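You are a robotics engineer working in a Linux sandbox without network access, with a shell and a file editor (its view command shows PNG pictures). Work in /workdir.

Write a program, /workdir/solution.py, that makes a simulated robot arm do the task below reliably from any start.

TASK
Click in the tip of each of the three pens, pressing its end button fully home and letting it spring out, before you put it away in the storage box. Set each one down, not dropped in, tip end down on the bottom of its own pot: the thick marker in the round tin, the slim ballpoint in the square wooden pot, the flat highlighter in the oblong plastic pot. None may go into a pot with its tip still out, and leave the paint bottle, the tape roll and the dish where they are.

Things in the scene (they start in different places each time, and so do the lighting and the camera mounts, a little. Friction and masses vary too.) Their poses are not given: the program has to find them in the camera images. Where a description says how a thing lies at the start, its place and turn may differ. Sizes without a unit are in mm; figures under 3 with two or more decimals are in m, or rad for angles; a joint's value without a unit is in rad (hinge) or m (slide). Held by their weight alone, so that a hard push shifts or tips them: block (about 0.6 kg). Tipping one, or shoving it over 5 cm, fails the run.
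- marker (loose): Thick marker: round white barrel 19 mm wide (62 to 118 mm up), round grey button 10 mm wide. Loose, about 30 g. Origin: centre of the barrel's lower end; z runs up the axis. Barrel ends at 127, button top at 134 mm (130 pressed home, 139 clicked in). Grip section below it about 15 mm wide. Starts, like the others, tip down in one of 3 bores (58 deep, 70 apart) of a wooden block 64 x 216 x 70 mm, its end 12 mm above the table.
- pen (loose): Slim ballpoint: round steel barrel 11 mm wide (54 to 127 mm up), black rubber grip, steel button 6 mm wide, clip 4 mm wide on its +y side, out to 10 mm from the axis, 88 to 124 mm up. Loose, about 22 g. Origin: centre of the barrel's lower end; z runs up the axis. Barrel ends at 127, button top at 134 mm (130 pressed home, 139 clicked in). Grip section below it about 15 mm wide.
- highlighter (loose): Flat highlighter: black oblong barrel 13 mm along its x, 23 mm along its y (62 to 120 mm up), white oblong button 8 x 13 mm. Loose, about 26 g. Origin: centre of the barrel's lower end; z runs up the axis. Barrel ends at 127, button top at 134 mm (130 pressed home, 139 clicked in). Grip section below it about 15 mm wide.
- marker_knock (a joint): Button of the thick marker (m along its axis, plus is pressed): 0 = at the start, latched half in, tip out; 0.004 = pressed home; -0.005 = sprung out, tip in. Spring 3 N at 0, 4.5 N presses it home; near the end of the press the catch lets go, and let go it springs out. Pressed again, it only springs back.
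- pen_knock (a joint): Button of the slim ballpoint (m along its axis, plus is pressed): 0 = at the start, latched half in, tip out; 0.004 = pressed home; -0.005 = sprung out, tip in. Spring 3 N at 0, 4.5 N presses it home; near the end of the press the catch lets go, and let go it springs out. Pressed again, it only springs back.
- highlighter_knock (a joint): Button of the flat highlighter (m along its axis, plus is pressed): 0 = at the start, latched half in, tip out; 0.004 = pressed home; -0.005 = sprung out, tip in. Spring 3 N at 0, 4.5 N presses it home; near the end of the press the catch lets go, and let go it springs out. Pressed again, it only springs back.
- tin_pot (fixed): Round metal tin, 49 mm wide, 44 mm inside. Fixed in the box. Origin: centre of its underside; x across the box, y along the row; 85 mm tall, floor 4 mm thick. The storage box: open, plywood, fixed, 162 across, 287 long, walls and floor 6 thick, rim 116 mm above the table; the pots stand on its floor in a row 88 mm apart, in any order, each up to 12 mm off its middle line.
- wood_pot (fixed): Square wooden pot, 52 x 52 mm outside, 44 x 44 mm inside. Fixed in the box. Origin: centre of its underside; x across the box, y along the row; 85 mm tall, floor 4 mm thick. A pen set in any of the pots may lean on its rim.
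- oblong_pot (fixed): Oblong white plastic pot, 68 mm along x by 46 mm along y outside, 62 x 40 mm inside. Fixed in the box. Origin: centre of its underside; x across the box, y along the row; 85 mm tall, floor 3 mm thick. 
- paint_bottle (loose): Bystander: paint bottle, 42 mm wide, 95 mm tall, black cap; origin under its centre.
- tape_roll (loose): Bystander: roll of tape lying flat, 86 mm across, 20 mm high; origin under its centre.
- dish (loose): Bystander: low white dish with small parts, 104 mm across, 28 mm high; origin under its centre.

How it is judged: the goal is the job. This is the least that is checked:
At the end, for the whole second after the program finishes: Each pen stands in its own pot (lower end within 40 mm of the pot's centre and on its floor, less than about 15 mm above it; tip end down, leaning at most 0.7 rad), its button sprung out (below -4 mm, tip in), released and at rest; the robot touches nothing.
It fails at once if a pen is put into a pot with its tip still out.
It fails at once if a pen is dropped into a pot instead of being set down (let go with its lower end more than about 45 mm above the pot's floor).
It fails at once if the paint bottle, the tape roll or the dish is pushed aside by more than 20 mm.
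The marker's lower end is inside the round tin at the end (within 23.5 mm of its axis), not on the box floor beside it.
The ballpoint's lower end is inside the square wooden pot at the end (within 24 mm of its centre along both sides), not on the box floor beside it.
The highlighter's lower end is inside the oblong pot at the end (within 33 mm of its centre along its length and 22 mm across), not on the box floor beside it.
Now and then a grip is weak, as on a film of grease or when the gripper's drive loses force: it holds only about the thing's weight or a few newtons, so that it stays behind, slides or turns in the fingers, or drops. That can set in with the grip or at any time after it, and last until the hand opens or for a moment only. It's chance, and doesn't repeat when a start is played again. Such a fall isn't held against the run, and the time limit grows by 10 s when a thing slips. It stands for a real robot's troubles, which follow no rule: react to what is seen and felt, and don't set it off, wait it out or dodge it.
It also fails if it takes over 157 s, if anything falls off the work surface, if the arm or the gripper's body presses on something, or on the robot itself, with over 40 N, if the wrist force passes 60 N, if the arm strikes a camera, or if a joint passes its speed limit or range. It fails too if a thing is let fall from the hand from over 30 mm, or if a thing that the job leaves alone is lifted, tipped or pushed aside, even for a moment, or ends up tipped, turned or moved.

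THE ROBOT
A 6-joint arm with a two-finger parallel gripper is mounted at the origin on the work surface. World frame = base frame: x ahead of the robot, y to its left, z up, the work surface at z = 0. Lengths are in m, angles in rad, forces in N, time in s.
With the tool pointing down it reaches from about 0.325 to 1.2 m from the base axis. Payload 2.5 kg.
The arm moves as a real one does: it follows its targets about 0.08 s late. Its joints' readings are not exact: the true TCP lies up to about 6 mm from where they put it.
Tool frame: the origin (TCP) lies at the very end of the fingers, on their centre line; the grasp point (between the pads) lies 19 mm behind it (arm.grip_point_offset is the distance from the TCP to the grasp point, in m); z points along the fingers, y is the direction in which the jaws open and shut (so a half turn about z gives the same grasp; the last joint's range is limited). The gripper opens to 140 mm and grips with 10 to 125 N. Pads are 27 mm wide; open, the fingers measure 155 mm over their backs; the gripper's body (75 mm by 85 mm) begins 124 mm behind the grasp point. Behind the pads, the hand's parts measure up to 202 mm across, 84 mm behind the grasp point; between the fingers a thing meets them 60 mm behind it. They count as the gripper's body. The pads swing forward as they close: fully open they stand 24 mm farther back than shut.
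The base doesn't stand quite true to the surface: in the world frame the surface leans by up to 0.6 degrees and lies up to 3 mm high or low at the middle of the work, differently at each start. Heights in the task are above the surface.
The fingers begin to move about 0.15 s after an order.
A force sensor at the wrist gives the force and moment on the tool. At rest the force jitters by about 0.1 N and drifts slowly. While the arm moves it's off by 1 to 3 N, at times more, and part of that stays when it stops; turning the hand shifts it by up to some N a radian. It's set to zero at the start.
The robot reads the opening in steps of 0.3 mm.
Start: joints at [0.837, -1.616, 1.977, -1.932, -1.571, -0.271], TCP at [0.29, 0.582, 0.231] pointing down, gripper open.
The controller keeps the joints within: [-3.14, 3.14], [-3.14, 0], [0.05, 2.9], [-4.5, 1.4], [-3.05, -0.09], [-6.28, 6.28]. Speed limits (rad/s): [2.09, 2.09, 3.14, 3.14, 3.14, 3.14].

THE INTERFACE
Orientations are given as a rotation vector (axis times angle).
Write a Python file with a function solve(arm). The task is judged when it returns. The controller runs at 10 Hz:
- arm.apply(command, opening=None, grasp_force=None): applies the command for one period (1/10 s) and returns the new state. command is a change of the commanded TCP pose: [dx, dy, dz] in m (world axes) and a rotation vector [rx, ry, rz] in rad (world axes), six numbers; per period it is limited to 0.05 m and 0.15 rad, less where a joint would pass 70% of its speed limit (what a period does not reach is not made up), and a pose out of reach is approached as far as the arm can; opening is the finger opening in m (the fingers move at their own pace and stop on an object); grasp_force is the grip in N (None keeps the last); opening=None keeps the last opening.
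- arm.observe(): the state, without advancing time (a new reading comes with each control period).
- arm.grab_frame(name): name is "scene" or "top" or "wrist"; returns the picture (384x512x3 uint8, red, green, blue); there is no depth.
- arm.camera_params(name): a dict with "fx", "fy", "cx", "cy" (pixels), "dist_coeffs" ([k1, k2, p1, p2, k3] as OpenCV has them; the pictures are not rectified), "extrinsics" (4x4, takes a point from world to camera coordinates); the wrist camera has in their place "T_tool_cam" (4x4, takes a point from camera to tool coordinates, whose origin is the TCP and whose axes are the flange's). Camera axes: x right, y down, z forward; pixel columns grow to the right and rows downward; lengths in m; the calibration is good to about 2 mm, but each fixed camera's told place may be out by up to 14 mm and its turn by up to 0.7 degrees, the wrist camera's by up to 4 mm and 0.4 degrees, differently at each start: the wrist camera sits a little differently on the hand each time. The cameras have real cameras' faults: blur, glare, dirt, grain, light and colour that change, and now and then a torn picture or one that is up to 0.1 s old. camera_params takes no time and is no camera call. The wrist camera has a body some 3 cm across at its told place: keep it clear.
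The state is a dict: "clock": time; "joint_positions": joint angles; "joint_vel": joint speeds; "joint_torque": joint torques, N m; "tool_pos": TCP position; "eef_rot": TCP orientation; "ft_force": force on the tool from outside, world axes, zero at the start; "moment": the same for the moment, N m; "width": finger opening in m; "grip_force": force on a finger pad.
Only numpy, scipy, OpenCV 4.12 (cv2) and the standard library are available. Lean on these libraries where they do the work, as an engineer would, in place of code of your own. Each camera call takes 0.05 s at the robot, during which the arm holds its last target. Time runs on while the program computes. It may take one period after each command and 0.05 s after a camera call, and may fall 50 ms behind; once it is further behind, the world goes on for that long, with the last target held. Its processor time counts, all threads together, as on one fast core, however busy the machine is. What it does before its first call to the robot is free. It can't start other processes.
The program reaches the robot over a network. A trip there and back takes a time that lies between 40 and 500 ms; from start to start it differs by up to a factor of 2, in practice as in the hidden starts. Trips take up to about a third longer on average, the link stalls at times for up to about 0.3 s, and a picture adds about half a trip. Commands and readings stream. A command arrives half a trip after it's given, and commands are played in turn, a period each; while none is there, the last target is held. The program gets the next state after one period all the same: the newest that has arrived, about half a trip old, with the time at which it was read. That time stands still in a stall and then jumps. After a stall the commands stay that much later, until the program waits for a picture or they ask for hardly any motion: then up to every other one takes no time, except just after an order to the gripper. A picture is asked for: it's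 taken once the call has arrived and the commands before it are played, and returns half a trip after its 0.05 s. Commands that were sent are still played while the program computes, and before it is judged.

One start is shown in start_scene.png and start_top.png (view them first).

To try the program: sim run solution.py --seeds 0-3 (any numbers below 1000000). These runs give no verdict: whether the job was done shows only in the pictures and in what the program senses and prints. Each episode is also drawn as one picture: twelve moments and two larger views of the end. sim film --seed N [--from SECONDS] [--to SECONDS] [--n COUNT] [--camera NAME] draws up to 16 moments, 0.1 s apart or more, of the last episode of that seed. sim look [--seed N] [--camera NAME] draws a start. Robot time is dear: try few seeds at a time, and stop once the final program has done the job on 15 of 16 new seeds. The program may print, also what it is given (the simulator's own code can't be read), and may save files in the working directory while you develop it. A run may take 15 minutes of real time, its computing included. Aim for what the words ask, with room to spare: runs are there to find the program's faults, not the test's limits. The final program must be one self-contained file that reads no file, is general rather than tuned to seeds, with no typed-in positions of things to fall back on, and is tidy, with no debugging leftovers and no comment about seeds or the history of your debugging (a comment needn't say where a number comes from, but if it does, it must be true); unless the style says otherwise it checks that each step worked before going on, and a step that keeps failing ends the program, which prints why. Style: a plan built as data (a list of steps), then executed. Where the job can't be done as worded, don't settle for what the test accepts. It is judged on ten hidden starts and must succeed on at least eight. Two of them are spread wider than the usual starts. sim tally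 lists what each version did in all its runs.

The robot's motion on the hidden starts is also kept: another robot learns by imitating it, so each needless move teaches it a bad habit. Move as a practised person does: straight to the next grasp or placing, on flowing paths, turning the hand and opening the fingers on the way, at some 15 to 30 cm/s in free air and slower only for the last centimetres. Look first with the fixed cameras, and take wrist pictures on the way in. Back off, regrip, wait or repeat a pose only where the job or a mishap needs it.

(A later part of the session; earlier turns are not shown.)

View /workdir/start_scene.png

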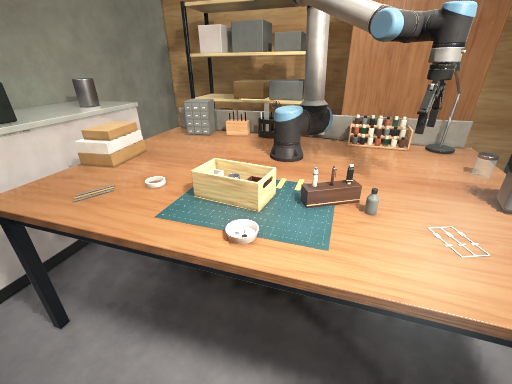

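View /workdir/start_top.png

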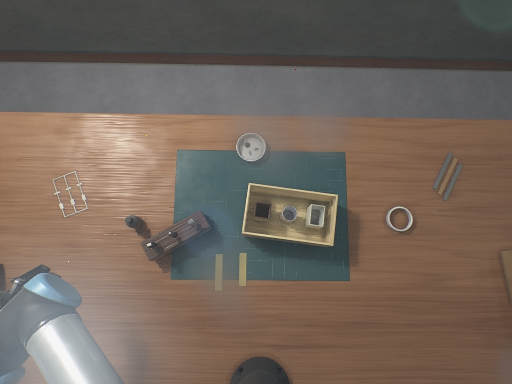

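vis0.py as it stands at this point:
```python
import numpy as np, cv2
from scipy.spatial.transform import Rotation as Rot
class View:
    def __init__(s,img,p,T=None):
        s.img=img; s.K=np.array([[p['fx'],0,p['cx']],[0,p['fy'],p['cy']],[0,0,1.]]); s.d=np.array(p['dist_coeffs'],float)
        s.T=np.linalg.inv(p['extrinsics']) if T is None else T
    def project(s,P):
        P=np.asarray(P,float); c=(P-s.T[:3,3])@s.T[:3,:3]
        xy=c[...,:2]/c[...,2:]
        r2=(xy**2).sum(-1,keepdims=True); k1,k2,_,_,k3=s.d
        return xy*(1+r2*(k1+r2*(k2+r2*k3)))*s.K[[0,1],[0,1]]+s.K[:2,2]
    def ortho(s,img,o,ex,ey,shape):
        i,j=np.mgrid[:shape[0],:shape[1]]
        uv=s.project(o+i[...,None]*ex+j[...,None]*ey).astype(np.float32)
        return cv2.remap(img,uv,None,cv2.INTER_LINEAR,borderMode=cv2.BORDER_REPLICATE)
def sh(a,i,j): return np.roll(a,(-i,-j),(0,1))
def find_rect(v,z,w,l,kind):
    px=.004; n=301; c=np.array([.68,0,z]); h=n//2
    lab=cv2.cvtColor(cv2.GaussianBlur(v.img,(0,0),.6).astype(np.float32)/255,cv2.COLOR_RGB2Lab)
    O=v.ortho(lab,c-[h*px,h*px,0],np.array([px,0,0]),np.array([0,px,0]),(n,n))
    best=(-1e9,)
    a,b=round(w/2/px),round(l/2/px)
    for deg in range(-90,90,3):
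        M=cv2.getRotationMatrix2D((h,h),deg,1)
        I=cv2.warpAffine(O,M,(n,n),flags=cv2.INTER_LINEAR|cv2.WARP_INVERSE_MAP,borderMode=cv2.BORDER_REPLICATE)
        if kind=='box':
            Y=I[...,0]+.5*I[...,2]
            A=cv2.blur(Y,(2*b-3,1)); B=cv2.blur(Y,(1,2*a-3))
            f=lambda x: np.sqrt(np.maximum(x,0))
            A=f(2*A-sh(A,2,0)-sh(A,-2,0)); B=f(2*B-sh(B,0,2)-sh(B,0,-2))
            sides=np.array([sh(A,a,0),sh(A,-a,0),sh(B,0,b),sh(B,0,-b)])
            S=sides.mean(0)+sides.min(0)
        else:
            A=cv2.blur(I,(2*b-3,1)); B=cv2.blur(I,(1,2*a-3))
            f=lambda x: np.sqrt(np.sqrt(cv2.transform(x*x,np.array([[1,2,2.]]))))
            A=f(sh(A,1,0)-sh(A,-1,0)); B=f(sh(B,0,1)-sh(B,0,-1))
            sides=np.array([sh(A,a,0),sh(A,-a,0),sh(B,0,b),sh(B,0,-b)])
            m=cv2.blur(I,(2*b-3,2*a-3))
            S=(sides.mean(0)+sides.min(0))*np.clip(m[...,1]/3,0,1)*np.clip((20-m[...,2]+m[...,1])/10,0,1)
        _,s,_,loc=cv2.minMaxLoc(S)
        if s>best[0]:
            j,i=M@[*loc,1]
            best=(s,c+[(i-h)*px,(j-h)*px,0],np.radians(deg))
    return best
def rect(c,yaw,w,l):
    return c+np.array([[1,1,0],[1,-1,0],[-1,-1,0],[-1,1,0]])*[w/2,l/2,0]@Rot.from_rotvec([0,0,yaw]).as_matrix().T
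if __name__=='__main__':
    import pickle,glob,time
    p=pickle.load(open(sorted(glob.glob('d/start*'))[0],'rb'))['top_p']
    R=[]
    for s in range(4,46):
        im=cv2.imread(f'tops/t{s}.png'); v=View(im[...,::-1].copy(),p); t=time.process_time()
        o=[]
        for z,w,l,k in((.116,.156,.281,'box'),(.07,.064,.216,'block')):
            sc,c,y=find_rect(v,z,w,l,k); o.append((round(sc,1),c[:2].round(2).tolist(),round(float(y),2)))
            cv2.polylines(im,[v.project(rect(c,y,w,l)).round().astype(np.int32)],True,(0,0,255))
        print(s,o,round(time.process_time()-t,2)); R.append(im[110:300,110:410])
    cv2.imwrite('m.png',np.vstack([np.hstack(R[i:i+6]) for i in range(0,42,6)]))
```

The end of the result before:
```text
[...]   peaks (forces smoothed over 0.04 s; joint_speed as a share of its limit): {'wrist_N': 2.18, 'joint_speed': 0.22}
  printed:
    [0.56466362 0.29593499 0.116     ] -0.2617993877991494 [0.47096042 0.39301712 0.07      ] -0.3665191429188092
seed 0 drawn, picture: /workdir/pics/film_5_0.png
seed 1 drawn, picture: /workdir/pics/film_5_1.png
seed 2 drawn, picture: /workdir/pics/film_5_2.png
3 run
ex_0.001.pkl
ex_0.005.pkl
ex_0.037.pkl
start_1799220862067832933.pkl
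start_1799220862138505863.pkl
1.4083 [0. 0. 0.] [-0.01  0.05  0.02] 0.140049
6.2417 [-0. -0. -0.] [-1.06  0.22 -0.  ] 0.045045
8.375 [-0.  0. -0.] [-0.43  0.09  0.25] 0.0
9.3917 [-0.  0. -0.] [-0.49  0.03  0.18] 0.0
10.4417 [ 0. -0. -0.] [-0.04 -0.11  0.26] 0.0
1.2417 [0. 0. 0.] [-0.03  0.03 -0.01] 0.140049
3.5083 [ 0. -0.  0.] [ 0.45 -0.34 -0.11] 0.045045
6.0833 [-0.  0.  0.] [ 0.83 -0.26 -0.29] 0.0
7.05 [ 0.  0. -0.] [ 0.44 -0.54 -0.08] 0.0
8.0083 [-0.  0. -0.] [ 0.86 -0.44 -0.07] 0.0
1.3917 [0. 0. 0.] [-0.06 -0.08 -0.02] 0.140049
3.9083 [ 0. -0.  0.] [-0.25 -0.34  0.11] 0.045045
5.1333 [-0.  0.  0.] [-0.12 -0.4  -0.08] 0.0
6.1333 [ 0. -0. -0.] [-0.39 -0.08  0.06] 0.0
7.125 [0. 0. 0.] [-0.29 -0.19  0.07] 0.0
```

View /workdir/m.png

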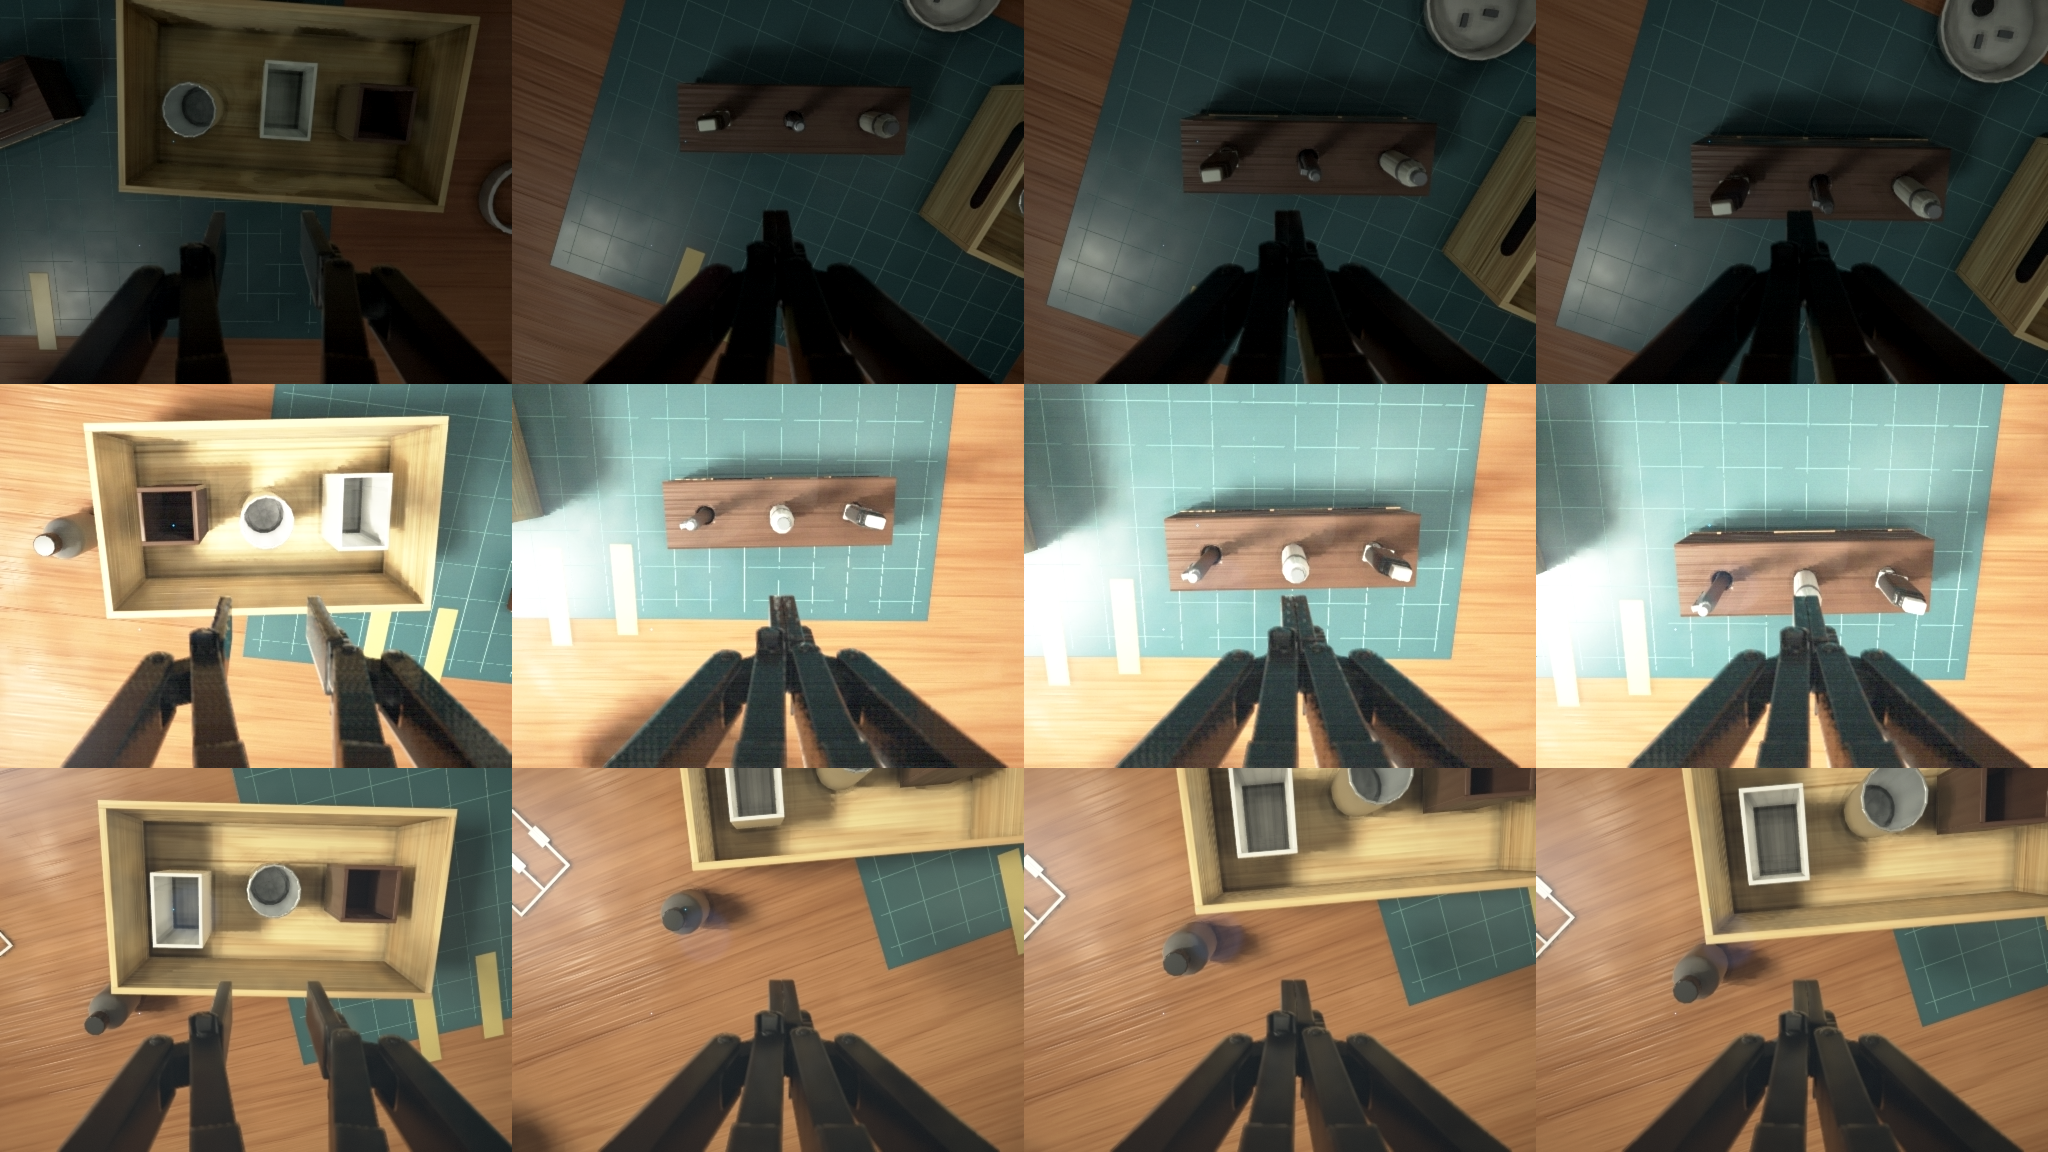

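```bash
cd /workdir; cat > t.py <<'E'
import cv2,numpy as np,pickle,glob
from vis0 import *
R=[];F=[]
for f in sorted(glob.glob('d/ex*')):
    D=pickle.load(open(f,'rb')); T=D['wrist_p']['T_tool_cam']; print(T.round(4))
    for k in (0,3):
        im=D['w'][k][0][...,::-1]; im=np.clip(im*(110/np.median(im)),0,255).astype(np.uint8) if np.median(im)<100 else im
        v=View(im,D['wrist_p'],T)
        if k==3:
            if len(R)<2: R.append(cv2.resize(im[100:230,130:430],None,fx=5,fy=5,interpolation=cv2.INTER_CUBIC))
            c=cv2.resize(im[190:270,220:320],None,fx=5,fy=5,interpolation=cv2.INTER_CUBIC)
            for p in v.project([[.0135,y,z] for y in(-.0075,0,.0075) for z in (0,-.02)]): cv2.circle(c,tuple(((p-[220,190]+.5)*5).astype(int).tolist()),2,(0,0,255),-1)
            F.append(c)
cv2.imwrite('m.png',np.vstack(R+[np.hstack(F)]))
E
python3 t.py
```

View /workdir/m.png

```text
[[-7.000e-04 -9.706e-01 -2.409e-01  8.050e-02]
 [ 1.000e+00 -7.000e-04 -2.000e-04 -7.200e-03]
 [ 1.000e-04 -2.409e-01  9.706e-01 -2.241e-01]
 [ 0.000e+00  0.000e+00  0.000e+00  1.000e+00]]
[[-7.000e-04 -9.706e-01 -2.409e-01  8.050e-02]
 [ 1.000e+00 -7.000e-04 -2.000e-04 -7.200e-03]
 [ 1.000e-04 -2.409e-01  9.706e-01 -2.241e-01]
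 [ 0.000e+00  0.000e+00  0.000e+00  1.000e+00]]
[[-7.000e-04 -9.706e-01 -2.409e-01  8.050e-02]
 [ 1.000e+00 -7.000e-04 -2.000e-04 -7.200e-03]
 [ 1.000e-04 -2.409e-01  9.706e-01 -2.241e-01]
 [ 0.000e+00  0.000e+00  0.000e+00  1.000e+00]]
```

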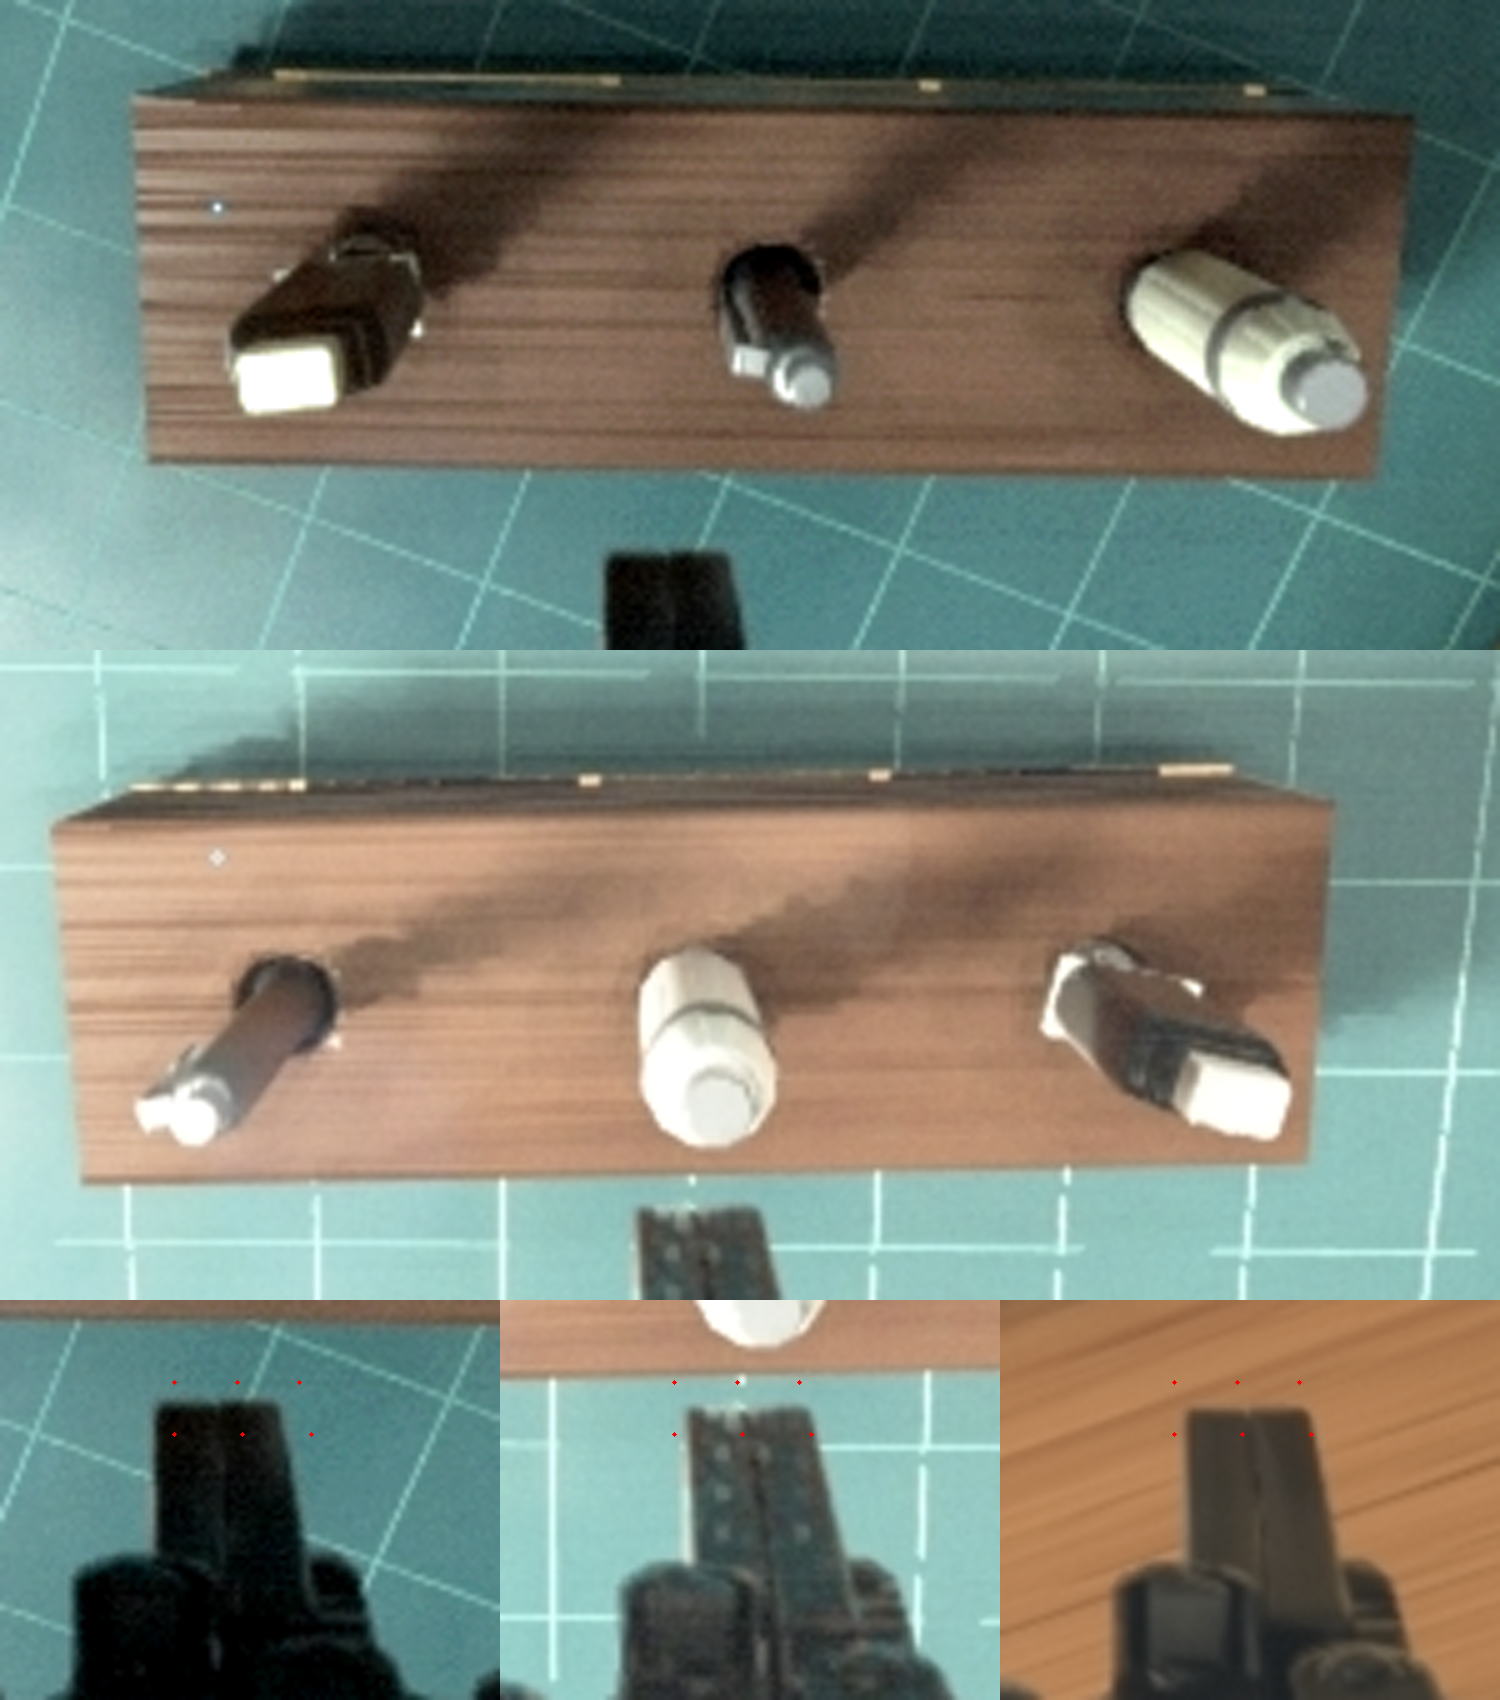

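```bash
cd /workdir; cat > vis1.py <<'E'
import itertools
import cv2
import numpy as np
from scipy.optimize import minimize
from scipy.spatial.transform import Rotation
cv2.setNumThreads(1)
UP=np.array([0,0,1.])
def heading(y): return np.array([np.cos(y),np.sin(y),0.])
def placed(points,poses):
    poses=np.atleast_2d(poses); c,s=np.cos(poses[:,3:]),np.sin(poses[:,3:]); x,y,z=np.asarray(points).reshape(-1,3).T
    return np.stack([c*x-s*y+poses[:,:1],s*x+c*y+poses[:,1:2],z+poses[:,2:3]],-1)
def polyline(corners,step):
    out=[]
    for a,b in zip(corners[:-1],corners[1:]):
        p=np.linspace(a,b,max(1,round(np.linalg.norm(np.subtract(b,a))/step))+1); out.append(np.stack([p[:-1],p[1:]],1))
    return np.concatenate(out)
def rectangle(w,l,z,step):
    return polyline([(sx*w/2,sy*l/2,z) for sx,sy in((1,1),(-1,1),(-1,-1),(1,-1),(1,1))],step)
def circle(d,z,n=24):
    return polyline([heading(a)*d/2+z*UP for a in np.linspace(0,2*np.pi,n+1)],1.)
def sample(img,uv):
    uv=np.asarray(uv,np.float32)
    return cv2.remap(img,uv if uv.ndim==3 else uv[None],None,cv2.INTER_LINEAR)
class View:
    def __init__(s,img,p,T=None):
        s.img=img; s.f=np.array([p['fx'],p['fy']]); s.c=np.array([p['cx'],p['cy']]); s.d=p['dist_coeffs']
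        s.T=np.linalg.inv(p['extrinsics']) if T is None else T
        rgb=img.astype(np.float32); rgb=cv2.GaussianBlur(rgb,(0,0),.8)/np.percentile(rgb[::4,::4],90)
        s.rgb=rgb
        r=np.sqrt(rgb+.02)
        s.col=cv2.transform(r,np.array([[.33,.33,.33],[.8,-.8,0],[.4,.4,-.8]]))
        gx,gy=(cv2.Sobel(s.col,cv2.CV_32F,*d,scale=1/8) for d in((1,0),(0,1)))
        xx,yy,xy=(gx*gx).sum(2),(gy*gy).sum(2),(gx*gy).sum(2)
        s.edges=np.dstack([xx-yy,2*xy])/((xx+yy+1e-4)**.75)[...,None]
        s.soft=cv2.GaussianBlur(s.edges,(0,0),1.5)
    def project(s,P):
        c=(np.asarray(P)-s.T[:3,3])@s.T[:3,:3]; xy=c[...,:2]/c[...,2:]
        r2=(xy**2).sum(-1,keepdims=True); k1,k2,_,_,k3=s.d
        return xy*(1+r2*(k1+r2*(k2+r2*k3)))*s.f+s.c
    def support(s,outline,poses,soft=False):
        uv=s.project(placed(outline,poses)); a,b=uv[:,::2],uv[:,1::2]
        e=sample(s.soft if soft else s.edges,(a+b)/2); tx,ty=np.moveaxis(b-a,-1,0)
        return (e[...,0]*(ty*ty-tx*tx)-e[...,1]*2*tx*ty)/(tx*tx+ty*ty+1e-9)
    def fit(s,outline,guess,span,step):
        span,step=np.array(span,float),np.array(step,float)
        grid=guess+np.array(list(itertools.product(*[np.arange(-(a//b),a//b+1)*b if b else [0] for a,b in zip(span,step)])))
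        sc=s.support(outline,grid,True).mean(1); best=grid[sc.argmax()]
        basis=np.diag(step)[step>0]; n=len(basis)
        r=minimize(lambda u:-s.support(outline,best+u@basis).mean(),np.zeros(n),method='Nelder-Mead',options=dict(initial_simplex=np.vstack([np.zeros(n),.5*np.eye(n)]),xatol=.03,fatol=1e-3))
        return best+r.x@basis,-r.fun
    def draw(s,im,outline,pose,k=1,o=(0,0),col=(0,0,255)):
        for a,b in ((s.project(placed(outline,pose))[0]-o+.5)*k-.5).reshape(-1,2,2): cv2.line(im,tuple((a*16).astype(int).tolist()),tuple((b*16).astype(int).tolist()),col,1,cv2.LINE_AA,4)
def sh(a,i,j): return np.roll(a,(-i,-j),(0,1))
PX=.004; N=271; H=N//2
def scan(v,z,rate,keep=1):
    c=np.array([.62,0,z]); out=[]
    i,j=np.mgrid[-H:H+1,-H:H+1]*PX
    O=sample(v.col,v.project(c+np.dstack([i,j,0*i])))
    for deg in range(-90,90,3):
        M=cv2.getRotationMatrix2D((H,H),deg,1)
        S=rate(cv2.warpAffine(O,M,(N,N),flags=cv2.INTER_LINEAR|cv2.WARP_INVERSE_MAP,borderMode=cv2.BORDER_REPLICATE))
        for _ in range(keep):
            _,s,_,loc=cv2.minMaxLoc(S); cv2.circle(S,loc,15,0,-1)
            j,i=(M@[*loc,1]-H)*PX
            out.append((s,np.array([c[0]+i,c[1]+j,0,np.radians(deg)])))
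    return sorted(out,key=lambda t:-t[0])
def sides(A,B,a,b):
    S=[sh(A,a,0),sh(A,-a,0),sh(B,0,b),sh(B,0,-b)]
    return sum(S)/4+np.minimum.reduce(S)
def rate_box(I):
    a,b=round(.078/PX),round(.1405/PX); Y=I[...,0]+.5*I[...,2]
    A=cv2.blur(Y,(2*b-3,1)); B=cv2.blur(Y,(1,2*a-3)); f=lambda x:np.sqrt(np.maximum(x,0))
    return sides(f(2*A-sh(A,2,0)-sh(A,-2,0)),f(2*B-sh(B,0,2)-sh(B,0,-2)),a,b)
def rate_block(I):
    a,b=round(.032/PX),round(.108/PX)
    A=cv2.blur(I,(2*b-3,1)); B=cv2.blur(I,(1,2*a-3))
    f=lambda x:np.sqrt(np.sqrt(cv2.transform(x*x,np.ones((1,3)))))
    return sides(f(sh(A,1,0)-sh(A,-1,0)),f(sh(B,0,1)-sh(B,0,-1)),a,b)
E
cat > t.py <<'E'
from vis1 import *
import pickle,glob,time
Ds=[pickle.load(open(f,'rb')) for f in sorted(glob.glob('d/ex*'))]
p=Ds[1]['top_p']; R=[]
BL=rectangle(.064,.216,.07,.008)
for s in range(4,46):
    im=cv2.imread(f'tops/t{s}.png'); t=time.process_time(); v=View(im[...,::-1].copy(),p)
    sb,box=scan(v,.116,rate_box)[0]
    C=scan(v,.07,rate_block,6)
    P=np.array([c[1] for c in C]); S=np.array([c[0] for c in C])
    face=[(x,y,.07) for x in(-.024,-.016,.016,.024) for y in np.linspace(-.098,.098,12)]
    col=sample(v.rgb,v.project(placed(face,P)))
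    i,j=np.mgrid[.3:.8:.02,-.6:.6:.02]; tab=sample(v.rgb,v.project(np.dstack([i,j,0*i]))).reshape(-1,3); tab=np.median(tab[tab[:,0]>tab[:,1]*1.05],0)
    rel=col/tab; med=np.median(rel,1)
    L=rel.mean(2); spread=np.percentile(L,90,1)-np.percentile(L,10,1)
    wood=((rel[...,0]>.68*rel[...,1])&(L<.9)&(rel[...,2]>.95*rel[...,0])).mean(1)
    sup=v.support(BL,P).mean(1)
    free=np.linalg.norm(P[:,:2]-box[:2],axis=1)>.13
    sc=S*wood*free*np.clip(1.2-spread/med.mean(1)*.6,0,1)
    k=sc.argmax(); far=np.linalg.norm(P[:,:2]-P[k,:2],axis=1)>.07; k2=(sc*far).argmax()
    print(s,round(sb,2),'best',sc[k].round(2),S[k].round(2),sup[k].round(2),wood[k].round(2),med[k].round(2),(spread/med.mean(1))[k].round(2),'2nd',sc[k2].round(2),P[k2,:2].round(2),S[k2].round(2),sup[k2].round(2),wood[k2].round(2),med[k2].round(2),(spread/med.mean(1))[k2].round(2),round(time.process_time()-t,2))
    v.draw(im,rectangle(.156,.281,.116,1),box); v.draw(im,BL,P[k]);R.append(im[110:300,110:410])
cv2.imwrite('m.png',np.vstack([np.hstack(R[i:i+6]) for i in range(0,42,6)]))
E
python3 t.py
```

View /workdir/m.png

```text
4 0.79 best nan 0.47 0.0 0.08 [0. 0. 0.] nan 2nd nan [-0.05 -0.02] 0.47 0.0 0.08 [0. 0. 0.] nan 0.15
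5 0.77 best nan 0.4 0.01 0.0 [0. 0. 0.] nan 2nd nan [-0.05 -0.01] 0.4 0.01 0.0 [0. 0. 0.] nan 0.14
6 0.63 best nan 0.39 -0.0 0.08 [0. 0. 0.] nan 2nd nan [-0.05 -0.05] 0.39 -0.0 0.08 [0. 0. 0.] nan 0.14
7 1.06 best 0.59 0.66 0.23 0.92 [0.72 0.74 0.83] 0.37 2nd 0.29 [0.57 0.09] 0.62 0.1 0.5 [0.66 0.82 0.94] 0.45 0.14
8 1.09 best nan 0.47 -0.01 0.04 [0. 0. 0.] nan 2nd nan [-0.05 -0.01] 0.47 -0.01 0.04 [0. 0. 0.] nan 0.14
9 0.86 best nan 0.39 -0.0 0.08 [0. 0. 0.] nan 2nd nan [-0.05 -0.02] 0.39 -0.0 0.08 [0. 0. 0.] nan 0.14
10 0.92 best nan 0.42 0.0 0.04 [0. 0. 0.] nan 2nd nan [-0.04 -0.08] 0.42 0.0 0.04 [0. 0. 0.] nan 0.14
11 0.63 best nan 0.3 -0.0 0.0 [0. 0. 0.] nan 2nd nan [-0.05 -0.02] 0.3 -0.0 0.0 [0. 0. 0.] nan 0.14
12 1.04 best 0.56 0.59 0.2 0.96 [0.66 0.74 0.9 ] 0.12 2nd 0.2 [ 0.49 -0.37] 0.52 0.06 0.48 [0.77 0.85 0.88] 0.66 0.14
13 0.87 best nan 0.46 -0.0 0.04 [0. 0. 0.] nan 2nd nan [-0.05 -0.01] 0.46 -0.0 0.04 [0. 0. 0.] nan 0.14
14 0.76 best nan 0.37 0.0 0.08 [0. 0. 0.] nan 2nd nan [-0.05 -0.05] 0.37 0.0 0.08 [0. 0. 0.] nan 0.14
15 0.8 best 0.54 0.73 0.23 0.77 [0.7  0.75 0.91] 0.41 2nd 0.14 [0.45 0.44] 0.39 0.02 0.38 [0.69 0.69 0.67] 0.39 0.14
16 0.81 best nan 0.42 0.0 0.04 [0. 0. 0.] nan 2nd nan [-0.05 -0.05] 0.42 0.0 0.04 [0. 0. 0.] nan 0.14
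17 1.05 best nan 0.41 0.0 0.04 [0. 0. 0.] nan 2nd nan [-0.05 -0.01] 0.41 0.0 0.04 [0. 0. 0.] nan 0.14
18 0.76 best nan 0.47 -0.0 0.08 [0. 0. 0.] nan 2nd nan [-0.05 -0.01] 0.47 -0.0 0.08 [0. 0. 0.] nan 0.14
19 0.91 best nan 0.41 0.01 0.04 [0. 0. 0.] nan 2nd nan [-0.05  0.02] 0.41 0.01 0.04 [0. 0. 0.] nan 0.14
20 0.59 best 0.47 0.53 0.13 0.94 [0.56 0.63 0.75] 0.43 2nd 0.43 [ 0.97 -0.57] 0.43 0.01 1.0 [0.44 0.61 0.8 ] 0.23 0.14
21 1.15 best nan 0.48 -0.01 0.04 [0. 0. 0.] nan 2nd nan [-0.05  0.01] 0.48 -0.01 0.04 [0. 0. 0.] nan 0.14
22 1.04 best nan 0.4 -0.0 0.04 [0. 0. 0.] nan 2nd nan [-0.05 -0.01] 0.4 -0.0 0.04 [0. 0. 0.] nan 0.14
23 1.09 best nan 0.38 0.0 0.04 [0. 0. 0.] nan 2nd nan [-0.05  0.01] 0.38 0.0 0.04 [0. 0. 0.] nan 0.14
24 0.9 best nan 0.45 0.0 0.04 [0. 0. 0.] nan 2nd nan [-0.05  0.01] 0.45 0.0 0.04 [0. 0. 0.] nan 0.14
25 0.99 best nan 0.44 -0.01 0.04 [0. 0. 0.] nan 2nd nan [-0.05 -0.01] 0.44 -0.01 0.04 [0. 0. 0.] nan 0.14
26 0.9 best nan 0.43 -0.0 0.04 [0. 0. 0.] nan 2nd nan [-0.05 -0.02] 0.43 -0.0 0.04 [0. 0. 0.] nan 0.14
27 0.95 best nan 0.42 -0.0 0.0 [0. 0. 0.] nan 2nd nan [-0.05 -0.01] 0.42 -0.0 0.0 [0. 0. 0.] nan 0.14
28 0.89 best nan 0.39 0.0 0.0 [0. 0. 0.] nan 2nd nan [-0.05  0.01] 0.39 0.0 0.0 [0. 0. 0.] nan 0.14
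29 1.01 best nan 0.43 0.0 0.08 [0. 0. 0.] nan 2nd nan [-0.05  0.02] 0.43 0.0 0.08 [0. 0. 0.] nan 0.14
30 1.03 best nan 0.38 -0.0 0.08 [0. 0. 0.] nan 2nd nan [-0.05 -0.02] 0.38 -0.0 0.08 [0. 0. 0.] nan 0.14
31 0.86 best 0.68 0.71 0.22 0.96 [0.68 0.68 0.74] 0.3 2nd 0.15 [0.42 0.15] 0.44 0.05 0.33 [0.52 0.95 1.29] 0.34 0.14
32 0.74 best nan 0.41 -0.0 0.08 [0. 0. 0.] nan 2nd nan [-0.05 -0.02] 0.41 -0.0 0.08 [0. 0. 0.] nan 0.14
33 0.97 best nan 0.42 0.0 0.0 [0. 0. 0.] nan 2nd nan [-0.09  0.03] 0.42 0.0 0.0 [0. 0. 0.] nan 0.14
34 0.84 best nan 0.4 0.0 0.0 [0. 0. 0.] nan 2nd nan [-0.1  -0.08] 0.4 0.0 0.0 [0. 0. 0.] nan 0.14
35 0.95 best nan 0.44 0.0 0.08 [0. 0. 0.] nan 2nd nan [-0.05 -0.05] 0.44 0.0 0.08 [0. 0. 0.] nan 0.14
36 0.84 best nan 0.4 0.0 0.04 [0. 0. 0.] nan 2nd nan [-0.05  0.02] 0.4 0.0 0.04 [0. 0. 0.] nan 0.14
37 0.83 best nan 0.41 0.0 0.04 [0. 0. 0.] nan 2nd nan [-0.05 -0.05] 0.41 0.0 0.04 [0. 0. 0.] nan 0.14
38 1.23 best nan 0.39 0.0 0.04 [0. 0. 0.] nan 2nd nan [-0.05  0.02] 0.39 0.0 0.04 [0. 0. 0.] nan 0.14
39 0.89 best nan 0.36 0.0 0.06 [0. 0. 0.] nan 2nd nan [-0.05 -0.05] 0.36 0.0 0.06 [0. 0. 0.] nan 0.14
40 0.91 best nan 0.43 -0.0 0.04 [0. 0. 0.] nan 2nd nan [-0.05 -0.05] 0.43 -0.0 0.04 [0. 0. 0.] nan 0.14
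41 0.99 best nan 0.37 -0.0 0.04 [0. 0. 0.] nan 2nd nan [-0.05 -0.01] 0.37 -0.0 0.04 [0. 0. 0.] nan 0.14
42 0.83 best 0.6 0.7 0.2 0.85 [0.74 0.82 1.  ] 0.27 2nd 0.45 [ 1.17 -0.38] 0.45 0.01 1.0 [0.33 0.46 0.63] 0.1 0.14
43 0.67 best nan 0.43 0.01 0.0 [0. 0. 0.] nan 2nd nan [-0.05  0.05] 0.43 0.01 0.0 [0. 0. 0.] nan 0.14
44 0.92 best nan 0.37 0.0 0.04 [0. 0. 0.] nan 2nd nan [-0.05  0.01] 0.37 0.0 0.04 [0. 0. 0.] nan 0.14
45 0.92 best nan 0.43 -0.0 0.04 [0. 0. 0.] nan 2nd nan [-0.05 -0.01] 0.43 -0.0 0.04 [0. 0. 0.] nan 0.15
/workdir/t.py:19: RuntimeWarning: divide by zero encountered in divide
  sc=S*wood*free*np.clip(1.2-spread/med.mean(1)*.6,0,1)
/workdir/t.py:19: RuntimeWarning: invalid value encountered in divide
  sc=S*wood*free*np.clip(1.2-spread/med.mean(1)*.6,0,1)
/workdir/t.py:21: RuntimeWarning: divide by zero encountered in divide
  print(s,round(sb,2),'best',sc[k].round(2),S[k].round(2),sup[k].round(2),wood[k].round(2),med[k].round(2),(spread/med.mean(1))[k].round(2),'2nd',sc[k2].round(2),P[k2,:2].round(2),S[k2].round(2),sup[k2].round(2),wood[k2].round(2),med[k2].round(2),(spread/med.mean(1))[k2].round(2),round(time.process_time()-t,2))
/workdir/t.py:21: RuntimeWarning: invalid value encountered in divide
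  print(s,round(sb,2),'best',sc[k].round(2),S[k].round(2),sup[k].round(2),wood[k].round(2),med[k].round(2),(spread/med.mean(1))[k].round(2),'2nd',sc[k2].round(2),P[k2,:2].round(2),S[k2].round(2),sup[k2].round(2),wood[k2].round(2),med[k2].round(2),(spread/med.mean(1))[k2].round(2),round(time.process_time()-t,2))
```

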